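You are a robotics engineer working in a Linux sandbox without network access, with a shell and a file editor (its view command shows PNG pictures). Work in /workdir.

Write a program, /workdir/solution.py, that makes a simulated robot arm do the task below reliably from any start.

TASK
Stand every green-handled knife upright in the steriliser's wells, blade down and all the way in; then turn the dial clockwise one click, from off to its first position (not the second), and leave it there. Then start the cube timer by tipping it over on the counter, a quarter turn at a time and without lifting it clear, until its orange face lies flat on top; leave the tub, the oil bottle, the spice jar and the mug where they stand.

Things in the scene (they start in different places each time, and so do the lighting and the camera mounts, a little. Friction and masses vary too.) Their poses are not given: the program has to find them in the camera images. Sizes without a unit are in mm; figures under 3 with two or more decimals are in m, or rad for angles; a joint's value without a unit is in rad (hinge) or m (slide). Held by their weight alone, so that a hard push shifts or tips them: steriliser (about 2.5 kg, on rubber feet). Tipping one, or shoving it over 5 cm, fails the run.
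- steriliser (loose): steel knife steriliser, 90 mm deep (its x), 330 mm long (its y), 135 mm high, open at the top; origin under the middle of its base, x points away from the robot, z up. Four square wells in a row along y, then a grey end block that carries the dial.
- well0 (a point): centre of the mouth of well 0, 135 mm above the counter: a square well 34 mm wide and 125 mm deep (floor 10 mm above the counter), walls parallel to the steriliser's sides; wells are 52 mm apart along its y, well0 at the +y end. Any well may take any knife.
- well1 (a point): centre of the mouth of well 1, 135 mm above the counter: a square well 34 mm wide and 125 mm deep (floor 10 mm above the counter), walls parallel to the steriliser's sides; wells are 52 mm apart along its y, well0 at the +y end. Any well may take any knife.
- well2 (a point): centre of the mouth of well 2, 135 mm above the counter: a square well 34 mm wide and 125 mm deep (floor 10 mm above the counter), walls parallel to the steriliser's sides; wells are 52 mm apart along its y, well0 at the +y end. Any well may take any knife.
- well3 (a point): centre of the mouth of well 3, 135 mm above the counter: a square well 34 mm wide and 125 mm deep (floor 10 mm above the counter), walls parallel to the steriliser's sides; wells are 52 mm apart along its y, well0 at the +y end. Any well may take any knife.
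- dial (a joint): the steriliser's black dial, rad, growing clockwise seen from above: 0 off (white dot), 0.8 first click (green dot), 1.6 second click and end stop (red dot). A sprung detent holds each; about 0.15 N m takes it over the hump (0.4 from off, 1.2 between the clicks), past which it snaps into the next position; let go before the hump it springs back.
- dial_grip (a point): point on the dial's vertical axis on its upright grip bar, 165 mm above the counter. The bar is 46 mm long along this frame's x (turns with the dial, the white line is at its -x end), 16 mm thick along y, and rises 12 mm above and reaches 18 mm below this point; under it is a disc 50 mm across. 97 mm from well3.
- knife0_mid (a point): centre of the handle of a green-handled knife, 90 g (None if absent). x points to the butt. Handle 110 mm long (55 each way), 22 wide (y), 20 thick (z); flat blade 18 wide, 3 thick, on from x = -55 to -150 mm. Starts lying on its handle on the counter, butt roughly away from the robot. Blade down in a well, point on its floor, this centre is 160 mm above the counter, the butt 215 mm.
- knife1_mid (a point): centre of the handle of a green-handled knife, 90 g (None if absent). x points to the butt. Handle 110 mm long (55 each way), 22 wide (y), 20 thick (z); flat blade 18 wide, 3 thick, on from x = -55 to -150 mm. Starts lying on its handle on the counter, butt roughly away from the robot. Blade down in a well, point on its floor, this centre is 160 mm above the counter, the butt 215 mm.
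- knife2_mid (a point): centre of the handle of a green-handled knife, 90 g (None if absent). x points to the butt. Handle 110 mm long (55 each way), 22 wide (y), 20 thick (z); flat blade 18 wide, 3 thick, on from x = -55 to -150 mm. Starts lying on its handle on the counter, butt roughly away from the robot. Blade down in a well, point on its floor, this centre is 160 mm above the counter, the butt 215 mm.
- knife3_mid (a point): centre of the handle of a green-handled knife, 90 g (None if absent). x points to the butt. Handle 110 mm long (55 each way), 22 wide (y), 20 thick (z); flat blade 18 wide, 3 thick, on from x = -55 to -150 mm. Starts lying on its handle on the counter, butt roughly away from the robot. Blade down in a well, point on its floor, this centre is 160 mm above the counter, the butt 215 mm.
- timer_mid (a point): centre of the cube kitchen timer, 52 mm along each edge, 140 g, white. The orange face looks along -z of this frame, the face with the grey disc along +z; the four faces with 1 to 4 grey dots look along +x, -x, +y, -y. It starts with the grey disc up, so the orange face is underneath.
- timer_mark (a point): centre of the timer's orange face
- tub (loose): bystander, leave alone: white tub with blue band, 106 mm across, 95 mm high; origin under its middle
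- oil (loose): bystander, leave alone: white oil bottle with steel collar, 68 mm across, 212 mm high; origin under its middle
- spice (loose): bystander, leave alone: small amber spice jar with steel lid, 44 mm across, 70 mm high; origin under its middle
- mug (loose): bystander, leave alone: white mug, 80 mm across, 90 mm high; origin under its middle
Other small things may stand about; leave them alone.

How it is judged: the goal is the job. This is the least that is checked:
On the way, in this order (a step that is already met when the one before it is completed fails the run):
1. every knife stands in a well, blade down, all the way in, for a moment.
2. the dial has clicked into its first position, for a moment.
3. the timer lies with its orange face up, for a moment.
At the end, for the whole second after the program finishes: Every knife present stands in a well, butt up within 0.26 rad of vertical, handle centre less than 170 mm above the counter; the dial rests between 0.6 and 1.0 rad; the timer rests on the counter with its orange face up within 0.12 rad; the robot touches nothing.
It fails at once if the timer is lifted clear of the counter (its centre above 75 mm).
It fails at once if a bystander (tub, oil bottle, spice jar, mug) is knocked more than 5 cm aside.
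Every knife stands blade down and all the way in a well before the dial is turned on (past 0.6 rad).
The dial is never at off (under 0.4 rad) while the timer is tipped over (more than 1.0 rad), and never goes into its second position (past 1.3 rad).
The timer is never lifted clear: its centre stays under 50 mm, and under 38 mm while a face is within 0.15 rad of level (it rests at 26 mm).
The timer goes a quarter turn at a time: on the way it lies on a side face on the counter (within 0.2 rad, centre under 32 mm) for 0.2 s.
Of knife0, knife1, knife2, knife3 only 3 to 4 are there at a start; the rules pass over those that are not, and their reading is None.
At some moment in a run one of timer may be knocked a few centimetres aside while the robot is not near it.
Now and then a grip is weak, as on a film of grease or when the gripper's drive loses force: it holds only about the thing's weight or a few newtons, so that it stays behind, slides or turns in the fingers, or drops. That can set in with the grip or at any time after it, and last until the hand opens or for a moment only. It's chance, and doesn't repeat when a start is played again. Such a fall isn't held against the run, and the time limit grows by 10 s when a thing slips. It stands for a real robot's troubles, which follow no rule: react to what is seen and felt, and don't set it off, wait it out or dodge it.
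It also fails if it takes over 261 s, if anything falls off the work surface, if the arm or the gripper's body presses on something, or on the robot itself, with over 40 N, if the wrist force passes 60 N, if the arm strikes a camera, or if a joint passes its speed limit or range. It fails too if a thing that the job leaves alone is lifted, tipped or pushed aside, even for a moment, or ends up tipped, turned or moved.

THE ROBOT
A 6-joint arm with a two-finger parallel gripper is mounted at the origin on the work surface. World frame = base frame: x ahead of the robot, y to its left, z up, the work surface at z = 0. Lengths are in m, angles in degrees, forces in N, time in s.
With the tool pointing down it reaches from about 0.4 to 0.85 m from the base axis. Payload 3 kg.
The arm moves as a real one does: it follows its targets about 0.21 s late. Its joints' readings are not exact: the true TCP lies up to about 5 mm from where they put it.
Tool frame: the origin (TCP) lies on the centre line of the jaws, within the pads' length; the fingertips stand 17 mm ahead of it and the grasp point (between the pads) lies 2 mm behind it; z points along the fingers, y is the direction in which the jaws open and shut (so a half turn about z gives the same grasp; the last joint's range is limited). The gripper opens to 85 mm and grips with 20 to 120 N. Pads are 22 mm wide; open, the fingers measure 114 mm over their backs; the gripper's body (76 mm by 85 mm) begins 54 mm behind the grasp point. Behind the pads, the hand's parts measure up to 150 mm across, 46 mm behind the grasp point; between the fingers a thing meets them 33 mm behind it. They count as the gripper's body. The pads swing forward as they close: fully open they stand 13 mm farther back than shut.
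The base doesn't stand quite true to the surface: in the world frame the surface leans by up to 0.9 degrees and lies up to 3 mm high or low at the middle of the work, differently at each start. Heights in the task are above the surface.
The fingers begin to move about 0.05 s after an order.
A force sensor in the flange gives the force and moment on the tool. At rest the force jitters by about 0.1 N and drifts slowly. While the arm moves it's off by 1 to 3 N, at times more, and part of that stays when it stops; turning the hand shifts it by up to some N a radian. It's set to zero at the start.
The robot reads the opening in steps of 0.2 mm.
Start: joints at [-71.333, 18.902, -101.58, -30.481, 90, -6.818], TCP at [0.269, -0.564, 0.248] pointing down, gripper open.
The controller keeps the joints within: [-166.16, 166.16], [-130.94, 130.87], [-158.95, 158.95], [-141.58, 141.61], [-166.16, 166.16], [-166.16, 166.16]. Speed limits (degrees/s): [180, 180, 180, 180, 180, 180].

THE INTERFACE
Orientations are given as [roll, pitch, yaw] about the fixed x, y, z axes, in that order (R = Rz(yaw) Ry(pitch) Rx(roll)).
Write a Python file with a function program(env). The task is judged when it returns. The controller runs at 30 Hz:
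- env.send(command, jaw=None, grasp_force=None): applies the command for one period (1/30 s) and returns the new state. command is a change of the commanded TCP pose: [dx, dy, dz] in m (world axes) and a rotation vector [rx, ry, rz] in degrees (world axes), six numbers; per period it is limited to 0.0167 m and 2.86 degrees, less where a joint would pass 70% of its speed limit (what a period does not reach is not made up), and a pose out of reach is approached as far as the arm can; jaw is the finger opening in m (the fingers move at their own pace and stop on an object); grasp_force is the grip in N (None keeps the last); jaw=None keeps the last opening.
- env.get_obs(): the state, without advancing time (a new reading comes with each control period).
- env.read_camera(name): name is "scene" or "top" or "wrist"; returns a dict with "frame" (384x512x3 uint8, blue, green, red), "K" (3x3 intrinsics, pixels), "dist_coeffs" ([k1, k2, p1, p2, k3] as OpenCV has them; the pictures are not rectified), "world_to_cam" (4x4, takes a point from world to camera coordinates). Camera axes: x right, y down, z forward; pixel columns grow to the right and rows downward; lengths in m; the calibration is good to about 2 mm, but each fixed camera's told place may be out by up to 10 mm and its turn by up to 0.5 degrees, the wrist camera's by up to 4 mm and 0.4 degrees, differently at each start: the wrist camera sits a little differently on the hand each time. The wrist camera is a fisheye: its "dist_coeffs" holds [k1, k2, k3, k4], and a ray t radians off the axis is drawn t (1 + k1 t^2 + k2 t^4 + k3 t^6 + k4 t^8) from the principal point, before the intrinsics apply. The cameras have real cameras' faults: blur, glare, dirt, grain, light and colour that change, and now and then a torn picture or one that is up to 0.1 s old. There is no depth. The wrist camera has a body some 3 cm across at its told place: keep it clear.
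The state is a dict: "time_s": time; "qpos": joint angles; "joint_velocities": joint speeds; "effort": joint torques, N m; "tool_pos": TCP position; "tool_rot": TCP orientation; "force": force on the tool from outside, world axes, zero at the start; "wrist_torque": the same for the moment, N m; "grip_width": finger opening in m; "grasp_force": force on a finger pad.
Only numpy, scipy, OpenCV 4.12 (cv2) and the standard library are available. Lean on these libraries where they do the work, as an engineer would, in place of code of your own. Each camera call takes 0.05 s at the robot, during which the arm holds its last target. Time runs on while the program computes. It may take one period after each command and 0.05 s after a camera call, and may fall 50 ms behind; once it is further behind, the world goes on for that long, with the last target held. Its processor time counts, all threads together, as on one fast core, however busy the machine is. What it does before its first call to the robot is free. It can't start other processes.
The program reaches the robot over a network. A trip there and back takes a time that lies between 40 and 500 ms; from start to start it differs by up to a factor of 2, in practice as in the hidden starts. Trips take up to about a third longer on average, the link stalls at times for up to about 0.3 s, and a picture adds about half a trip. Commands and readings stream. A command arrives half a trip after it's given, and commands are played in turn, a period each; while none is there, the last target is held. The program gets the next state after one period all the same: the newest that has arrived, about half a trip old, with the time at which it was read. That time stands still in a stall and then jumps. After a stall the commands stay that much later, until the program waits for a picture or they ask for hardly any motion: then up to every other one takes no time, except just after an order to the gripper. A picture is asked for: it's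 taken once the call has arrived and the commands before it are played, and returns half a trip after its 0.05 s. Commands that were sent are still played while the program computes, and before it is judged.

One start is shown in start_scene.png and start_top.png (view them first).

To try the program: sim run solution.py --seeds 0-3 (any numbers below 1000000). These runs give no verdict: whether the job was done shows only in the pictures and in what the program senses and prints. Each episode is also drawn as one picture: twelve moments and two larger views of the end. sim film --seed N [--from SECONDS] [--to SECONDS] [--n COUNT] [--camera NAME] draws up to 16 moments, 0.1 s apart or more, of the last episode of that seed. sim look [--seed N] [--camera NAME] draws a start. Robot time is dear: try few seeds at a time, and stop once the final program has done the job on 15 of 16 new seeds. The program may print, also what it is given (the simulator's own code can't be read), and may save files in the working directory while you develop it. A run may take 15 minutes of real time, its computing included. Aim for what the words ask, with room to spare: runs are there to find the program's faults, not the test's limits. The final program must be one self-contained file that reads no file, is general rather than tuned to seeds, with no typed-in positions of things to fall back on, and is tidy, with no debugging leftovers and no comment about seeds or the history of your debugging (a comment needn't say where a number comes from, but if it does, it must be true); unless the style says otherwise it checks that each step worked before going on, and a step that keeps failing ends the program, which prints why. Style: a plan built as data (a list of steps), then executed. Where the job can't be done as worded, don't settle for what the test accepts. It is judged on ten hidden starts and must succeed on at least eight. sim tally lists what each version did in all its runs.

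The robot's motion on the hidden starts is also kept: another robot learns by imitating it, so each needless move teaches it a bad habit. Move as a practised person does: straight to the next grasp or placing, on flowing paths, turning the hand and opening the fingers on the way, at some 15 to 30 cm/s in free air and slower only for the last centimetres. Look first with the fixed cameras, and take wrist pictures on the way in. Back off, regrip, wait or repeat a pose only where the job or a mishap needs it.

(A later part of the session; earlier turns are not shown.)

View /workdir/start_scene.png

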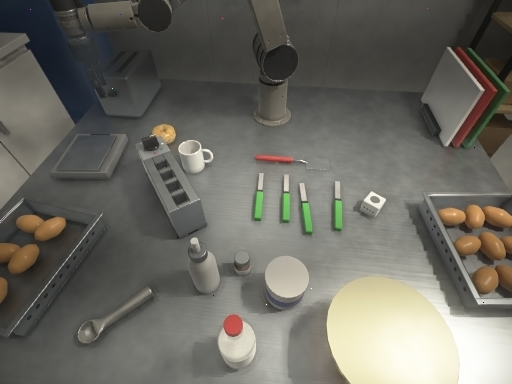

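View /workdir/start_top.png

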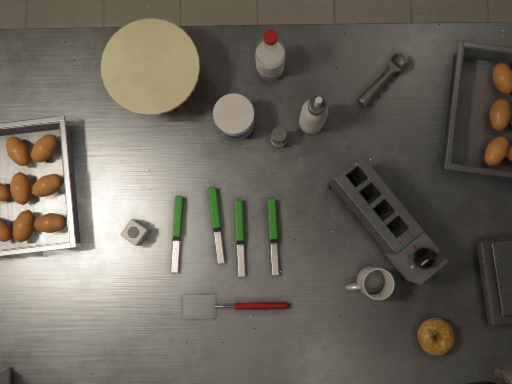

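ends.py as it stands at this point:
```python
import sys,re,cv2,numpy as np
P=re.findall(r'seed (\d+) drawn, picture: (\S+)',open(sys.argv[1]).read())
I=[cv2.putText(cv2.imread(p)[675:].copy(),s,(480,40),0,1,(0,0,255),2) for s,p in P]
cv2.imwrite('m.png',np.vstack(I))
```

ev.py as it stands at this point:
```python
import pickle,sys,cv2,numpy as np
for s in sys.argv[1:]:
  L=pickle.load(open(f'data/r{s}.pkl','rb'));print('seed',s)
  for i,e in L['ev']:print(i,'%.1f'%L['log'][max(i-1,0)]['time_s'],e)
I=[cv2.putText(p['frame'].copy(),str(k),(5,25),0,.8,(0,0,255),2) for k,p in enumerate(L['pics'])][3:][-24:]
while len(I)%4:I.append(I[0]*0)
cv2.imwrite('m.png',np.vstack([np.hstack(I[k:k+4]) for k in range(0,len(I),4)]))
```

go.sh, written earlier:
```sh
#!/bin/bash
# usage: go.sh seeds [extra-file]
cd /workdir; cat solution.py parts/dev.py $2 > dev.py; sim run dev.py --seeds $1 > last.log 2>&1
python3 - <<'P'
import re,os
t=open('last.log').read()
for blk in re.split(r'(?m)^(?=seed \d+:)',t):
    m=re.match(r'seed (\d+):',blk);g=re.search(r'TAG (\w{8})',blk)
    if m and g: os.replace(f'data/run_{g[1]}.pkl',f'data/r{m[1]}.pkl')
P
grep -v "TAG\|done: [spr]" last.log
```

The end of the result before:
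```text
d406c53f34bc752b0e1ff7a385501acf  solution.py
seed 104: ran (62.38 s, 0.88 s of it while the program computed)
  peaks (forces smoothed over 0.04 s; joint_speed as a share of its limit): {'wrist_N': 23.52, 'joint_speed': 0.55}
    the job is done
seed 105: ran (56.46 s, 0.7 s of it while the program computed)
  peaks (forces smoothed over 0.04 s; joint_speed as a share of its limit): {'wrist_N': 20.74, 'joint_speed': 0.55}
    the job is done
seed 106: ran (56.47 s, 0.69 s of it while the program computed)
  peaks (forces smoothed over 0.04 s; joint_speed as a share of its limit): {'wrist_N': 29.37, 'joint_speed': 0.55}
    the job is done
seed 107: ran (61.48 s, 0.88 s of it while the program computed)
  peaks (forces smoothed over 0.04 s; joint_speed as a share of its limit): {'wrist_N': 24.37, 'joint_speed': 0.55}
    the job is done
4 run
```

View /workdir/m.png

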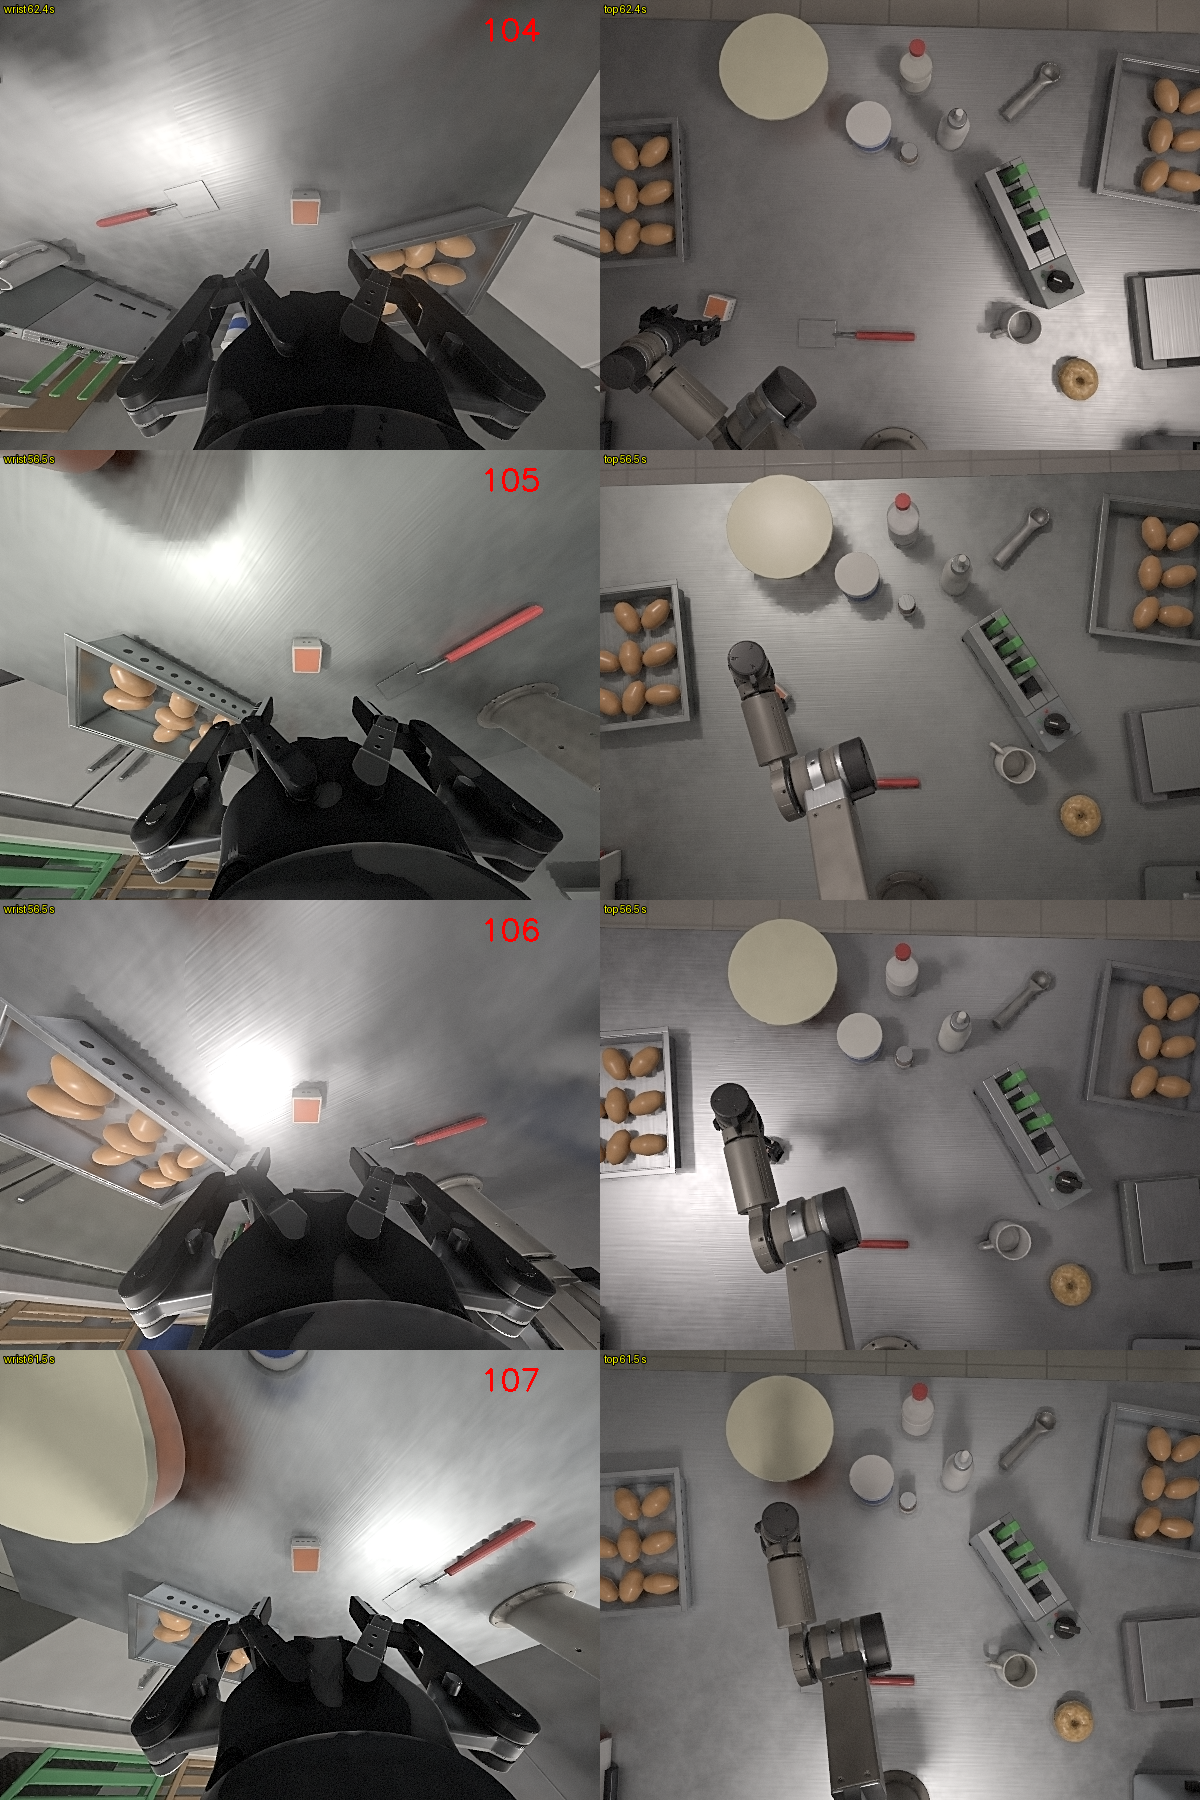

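```bash
cd /workdir && sim run solution.py --seeds 108-111 > f3.log 2>&1; grep -v "done: \|printed\|drawn" f3.log; python3 ends.py f3.log
```

View /workdir/m.png

```text
seed 108: ran (56.2 s, 0.82 s of it while the program computed)
  peaks (forces smoothed over 0.04 s; joint_speed as a share of its limit): {'wrist_N': 26.77, 'joint_speed': 0.55}
    the job is done
seed 109: ran (66.53 s, 0.78 s of it while the program computed)
  peaks (forces smoothed over 0.04 s; joint_speed as a share of its limit): {'wrist_N': 28.81, 'joint_speed': 0.56}
    the job is done
seed 110: ran (71.8 s, 0.93 s of it while the program computed)
  peaks (forces smoothed over 0.04 s; joint_speed as a share of its limit): {'wrist_N': 30.64, 'joint_speed': 0.56}
    the job is done
seed 111: ran (70.36 s, 1.07 s of it while the program computed)
  peaks (forces smoothed over 0.04 s; joint_speed as a share of its limit): {'wrist_N': 37.9, 'joint_speed': 0.56}
    failed: tip the timer onto its side: the timer jams against the counter
    the job is done
4 run
```

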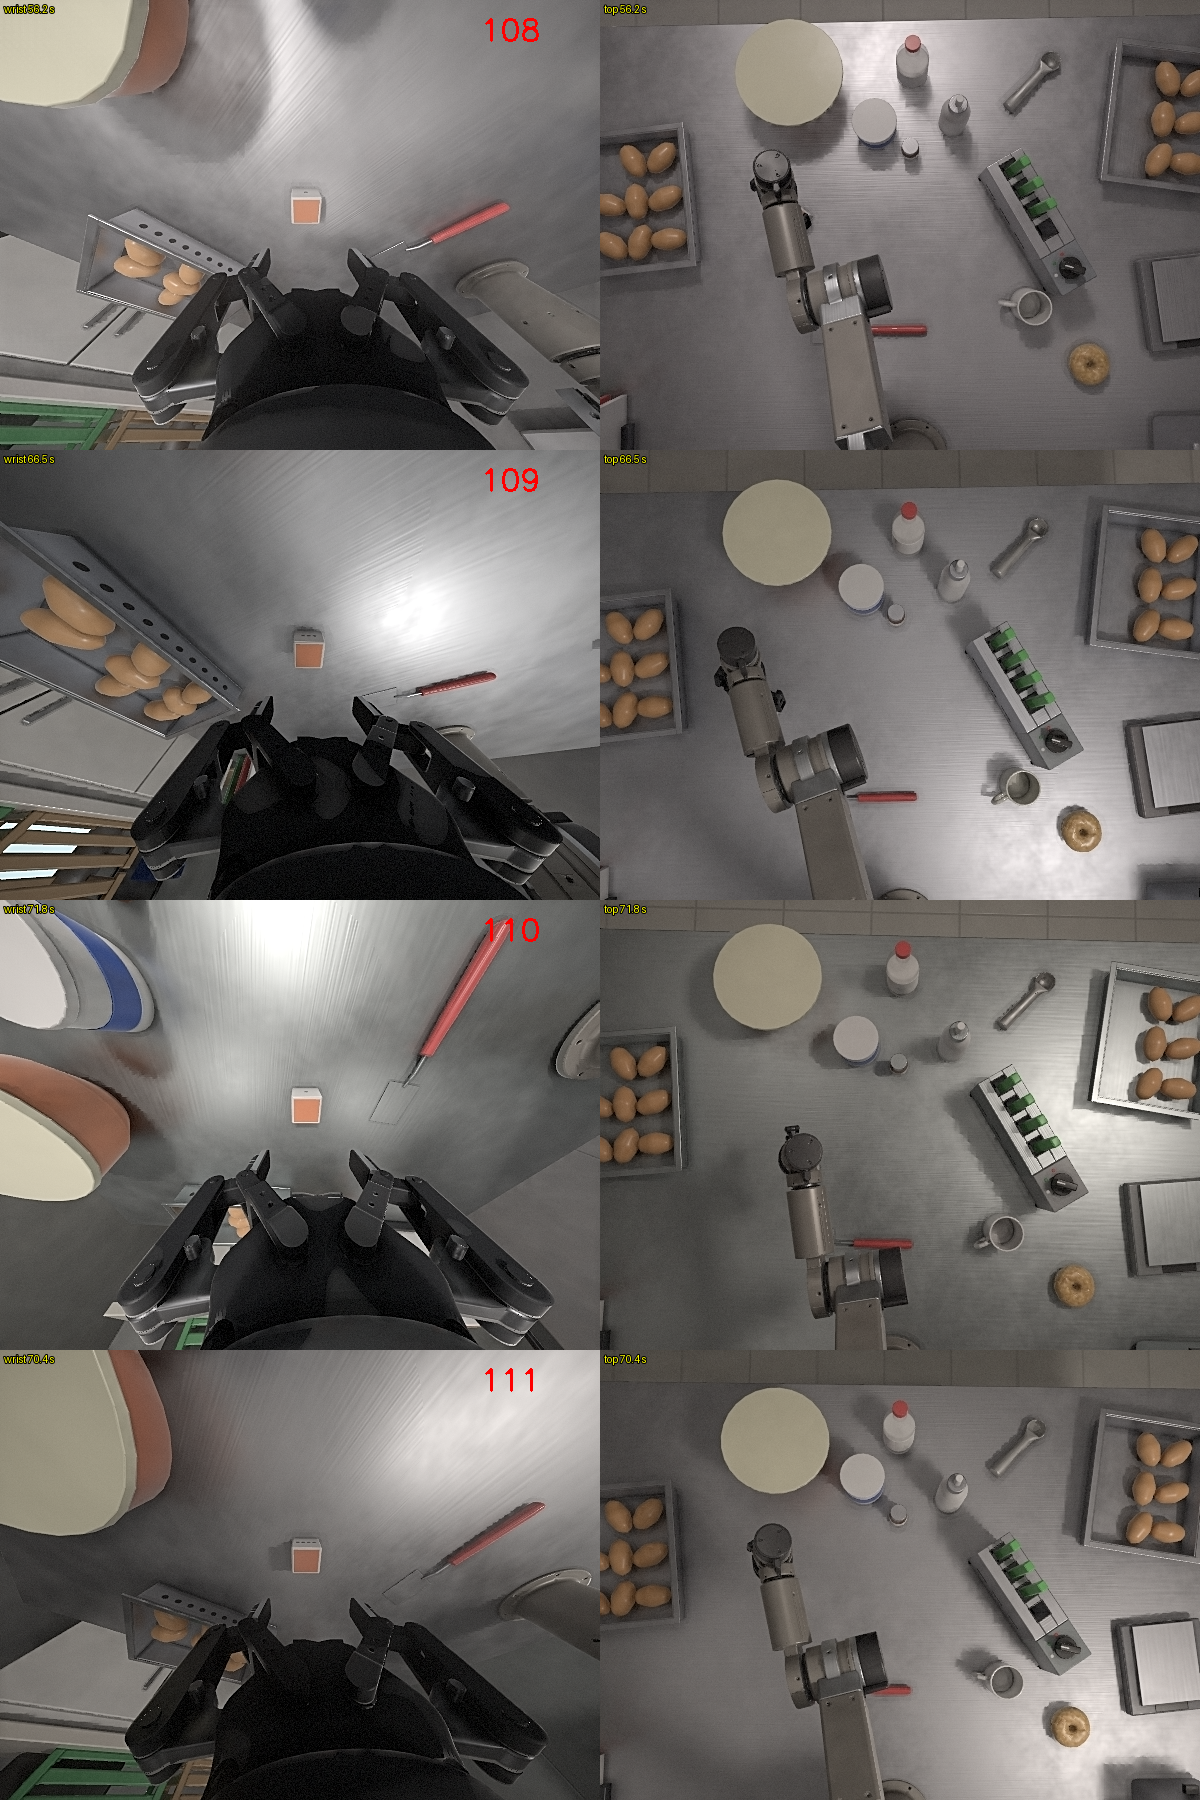

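```bash
cd /workdir && sim run solution.py --seeds 112-115 > f4.log 2>&1; grep -v "done: \|printed\|drawn" f4.log; python3 ends.py f4.log
```

View /workdir/m.png

```text
seed 112: ran (66.28 s, 0.79 s of it while the program computed)
  peaks (forces smoothed over 0.04 s; joint_speed as a share of its limit): {'wrist_N': 33.38, 'joint_speed': 0.56}
    the job is done
seed 113: ran (66.43 s, 0.76 s of it while the program computed)
  peaks (forces smoothed over 0.04 s; joint_speed as a share of its limit): {'wrist_N': 26.72, 'joint_speed': 0.55}
    the job is done
seed 114: ran (58.45 s, 1.38 s of it while the program computed)
  peaks (forces smoothed over 0.04 s; joint_speed as a share of its limit): {'wrist_N': 37.41, 'joint_speed': 0.54}
    failed: stand knife 2 in a well: the knife did not go all the way into the well
    failed: stand knife 2 in a well: the hand ran into something on its way in
    failed: stand knife 2 in a well: the knife had to be laid down for a better grip
    failed: stand knife 2 in a well: the hand ran into something on its way in
    failed: stand knife 2 in a well: the hand ran into something on its way in
    giving up: 'stand knife 2 in a well' has failed 5 times
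seed 115: ran (67.0 s, 0.78 s of it while the program computed)
  peaks (forces smoothed over 0.04 s; joint_speed as a share of its limit): {'wrist_N': 25.4, 'joint_speed': 0.56}
    the job is done
4 run
```

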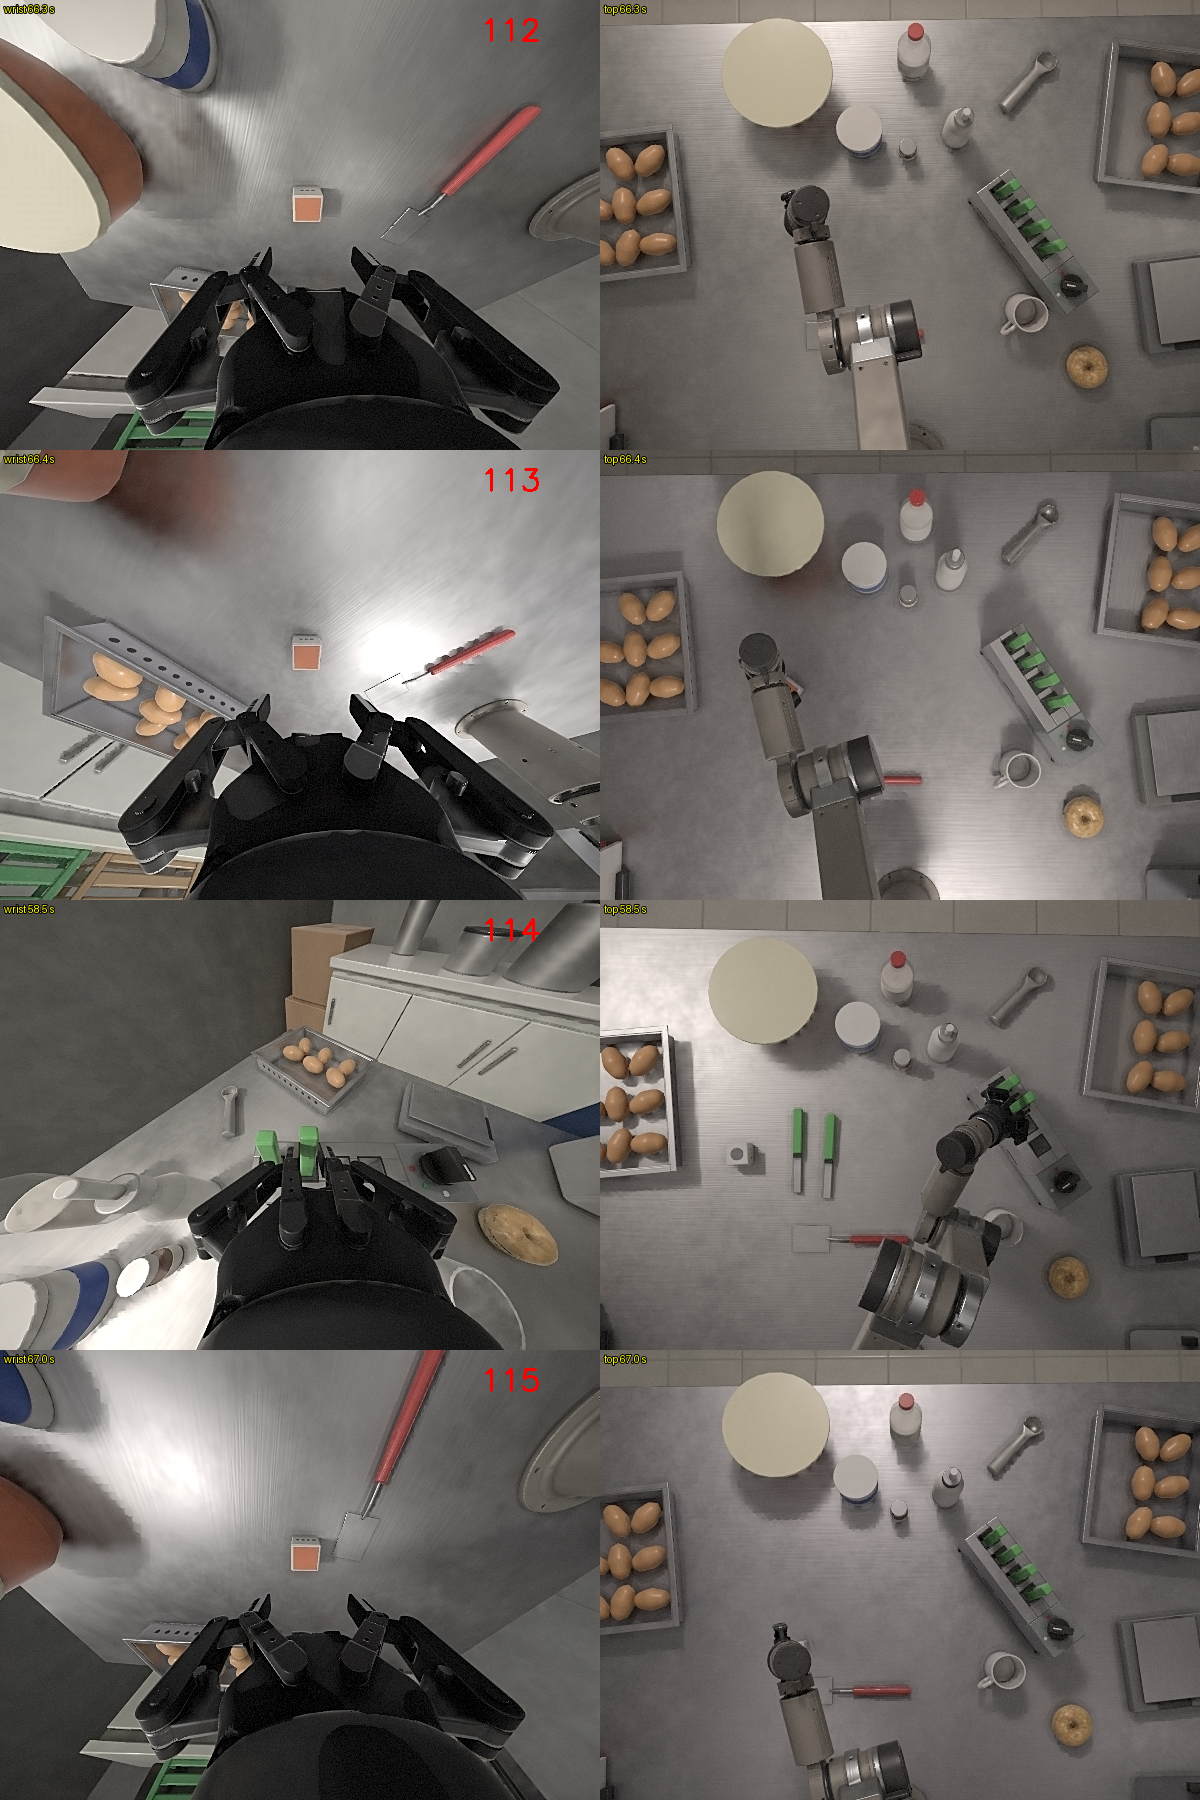

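```bash
cd /workdir && sim film --seed 114 --from 17 --to 32 --n 16 --camera wrist > o; sim film --seed 114 --from 43 --to 58 --n 16 --camera wrist >> o; python3 -c "
import re,cv2,numpy as np
cv2.imwrite('m2.png',np.vstack([cv2.imread(p) for p in re.findall('/workdir.*png',open('o').read())]))"; ./go.sh 114; python3 ev.py 114 | head -50
```

View /workdir/m2.png

```text
seed 114: ran (120.59 s, 2.24 s of it while the program computed)
  peaks (forces smoothed over 0.04 s; joint_speed as a share of its limit): {'wrist_N': 33.84, 'joint_speed': 0.56}
     29.4 failed: stand knife 2 in a well: the knife did not go all the way into the well
     34.6 failed: stand knife 2 in a well: the hand ran into something on its way in
     38.0 failed: stand knife 2 in a well: the hand ran into something on its way in
     41.9 failed: stand knife 2 in a well: the hand ran into something on its way in
     61.4 failed: stand knife 3 in a well: the knife slipped out of the fingers
     69.1 failed: stand knife 3 in a well: the knife had to be laid down for a better grip
     91.7 failed: stand knife 4 in a well: the hand ran into something on its way in
     99.9 failed: stand knife 4 in a well: the knife slipped out of the fingers
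    102.5 failed: pick up knife 4: the wrist camera cannot make out the knife
    106.7 failed: stand knife 4 in a well: the knife slipped out of the fingers
    113.8 failed: stand knife 4 in a well: the knife had to be laid down for a better grip
    119.2 failed: stand knife 4 in a well: the knife slipped out of the fingers
    119.2 giving up: 'stand knife 4 in a well' has failed 5 times
1 run
seed 114
0 1.2    find_steriliser #1 [ 533.3 -324.5    0. ] [  0.    0.  -55.8] 0.95
0 1.2    find_steriliser #1 [ 532.  -309.5    0. ] [  0.    0.  -55.8] 0.84
0 1.2    find_timer #1 [431.2 345.   26. ] [0.  0.  3.9] 0.99
0 1.2    find_laid_knives #1 [550.1 220.5  10. ] [0.  0.  0.2] [537.9 143.4  10. ] [ 0.   0.  -1.3] [554.4  62.2  10. ] [0.  0.  9.9] [539.8  -6.9  10. ] [  0.   0. -10.]
0 1.2 done: survey the counter
63 3.3    fit_mount #3 [  71.7  -11.3 -126.8] [-16.2   0.1  90. ]
63 3.3    find_steriliser #3 [ 544.1 -314.8    4.8] [  0.    0.  -56.4] 0.88
63 3.3 done: sight the wells
113 5.0    fit_knife #4 [563.4   0.2  18.1] [ -0.    0.  -10.2] 0.82
171 7.1 done: pick up knife 1
235 9.2    fit_held_knife #5 [-1.8 -0.  -0.5] [-0.  -3.5  0. ] 1.00
241 9.6    find_held_knife #7 [-0.  0. -4.] [-0.  0.  0.] 0.61
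241 9.6    fit_held_knife #7 [-6.7 -0.  -0.5] [-0. -2.  0.] 1.00
417 16.0 done: stand knife 1 in a well
489 18.4    fit_knife #9 [584.   74.4  21. ] [-0.   0.   9.2] 0.75
545 20.4 done: pick up knife 2
614 22.6    fit_held_knife #10 [-1.2 -0.  -0.5] [ 0.  -3.5 -0. ] 1.00
620 23.0    find_held_knife #12 [-28.4  -0.   -9.7] [  0. -18.   0.] 0.59
620 23.0    fit_held_knife #12 [-6.3 -0.   4.2] [ 0.   6.5 -0. ] 0.00
801 29.4 failed: stand knife 2 in a well: the knife did not go all the way into the well
848 31.1    fit_held_knife #14 [-1.9 -0.   3.7] [-0.   6.2 -0. ] 0.00
854 31.4    find_held_knife #16 [18.6  0.   8.5] [-0. 36. -0.] 0.67
854 31.4    fit_held_knife #16 [ 3.5 -0.  -0.1] [-0.   0.6 -0. ] 1.00
940 34.6 failed: stand knife 2 in a well: the hand ran into something on its way in
974 35.8    fit_held_knife #17 [-0.  -0.  -0.1] [0.  0.8 0. ] 1.00
1037 38.0 failed: stand knife 2 in a well: the hand ran into something on its way in
1085 39.6    fit_held_knife #18 [ 0.4 -0.  -0.2] [ 0.   0.5 -0. ] 1.00
1149 41.9 failed: stand knife 2 in a well: the hand ran into something on its way in
1197 43.5    fit_held_knife #19 [ 0.4  0.  -0.2] [-0.   0.4  0. ] 1.00
1304 47.3 done: stand knife 2 in a well
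1386 50.0    fit_knife #21 [569.2 152.8  21.2] [-0.   0.  -2.5] 0.75
1446 52.1 done: pick up knife 3
1524 54.7    find_timer_near #22 [502.5 375.4  26. ] [0.  0.  4.5] 1.00
1524 54.7    shows_disc #22 1.00
1524 54.7    fit_held_knife #23 [ 2.7  0.  -1.1] [-0.  -2.2  0. ] 1.00
1530 55.2    find_held_knife #25 [-9.9 -0.  -6.5] [  0. -12.   0.] 0.60
1530 55.2    fit_held_knife #25 [-2.5 -0.   3.3] [0.  5.9 0. ] 0.00
1705 61.4 failed: stand knife 3 in a well: the knife slipped out of the fingers
1712 61.6    find_in_well #27 None
1712 61.6    find_knives #27 [562.3 232.1  10. ] [0.  0.  0.8] [ 515.8 -151.    10. ] [  0.    0.  -31.6]
1712 61.6    find_timer_near #27 [504.5 366.7  26. ] [0.  0.  1.2] 0.94
1712 61.6    shows_disc #27 1.00
1762 63.8    fit_knife #28 [ 518.7 -149.9   13.6] [ -0.    0.  -32.3] 1.00
1818 65.8 done: pick up knife 3
1919 69.1 failed: stand knife 3 in a well: the knife had to be laid down for a better grip
1975 71.0    fit_knife #29 [545.5 144.7  16.4] [-0.   0.   5.9] 1.00
2032 73.0 done: pick up knife 3
2109 75.6    find_timer_near #30 [502.5 375.4  26. ] [0.  0.  4.5] 1.00
2109 75.6    shows_disc #30 1.00
```

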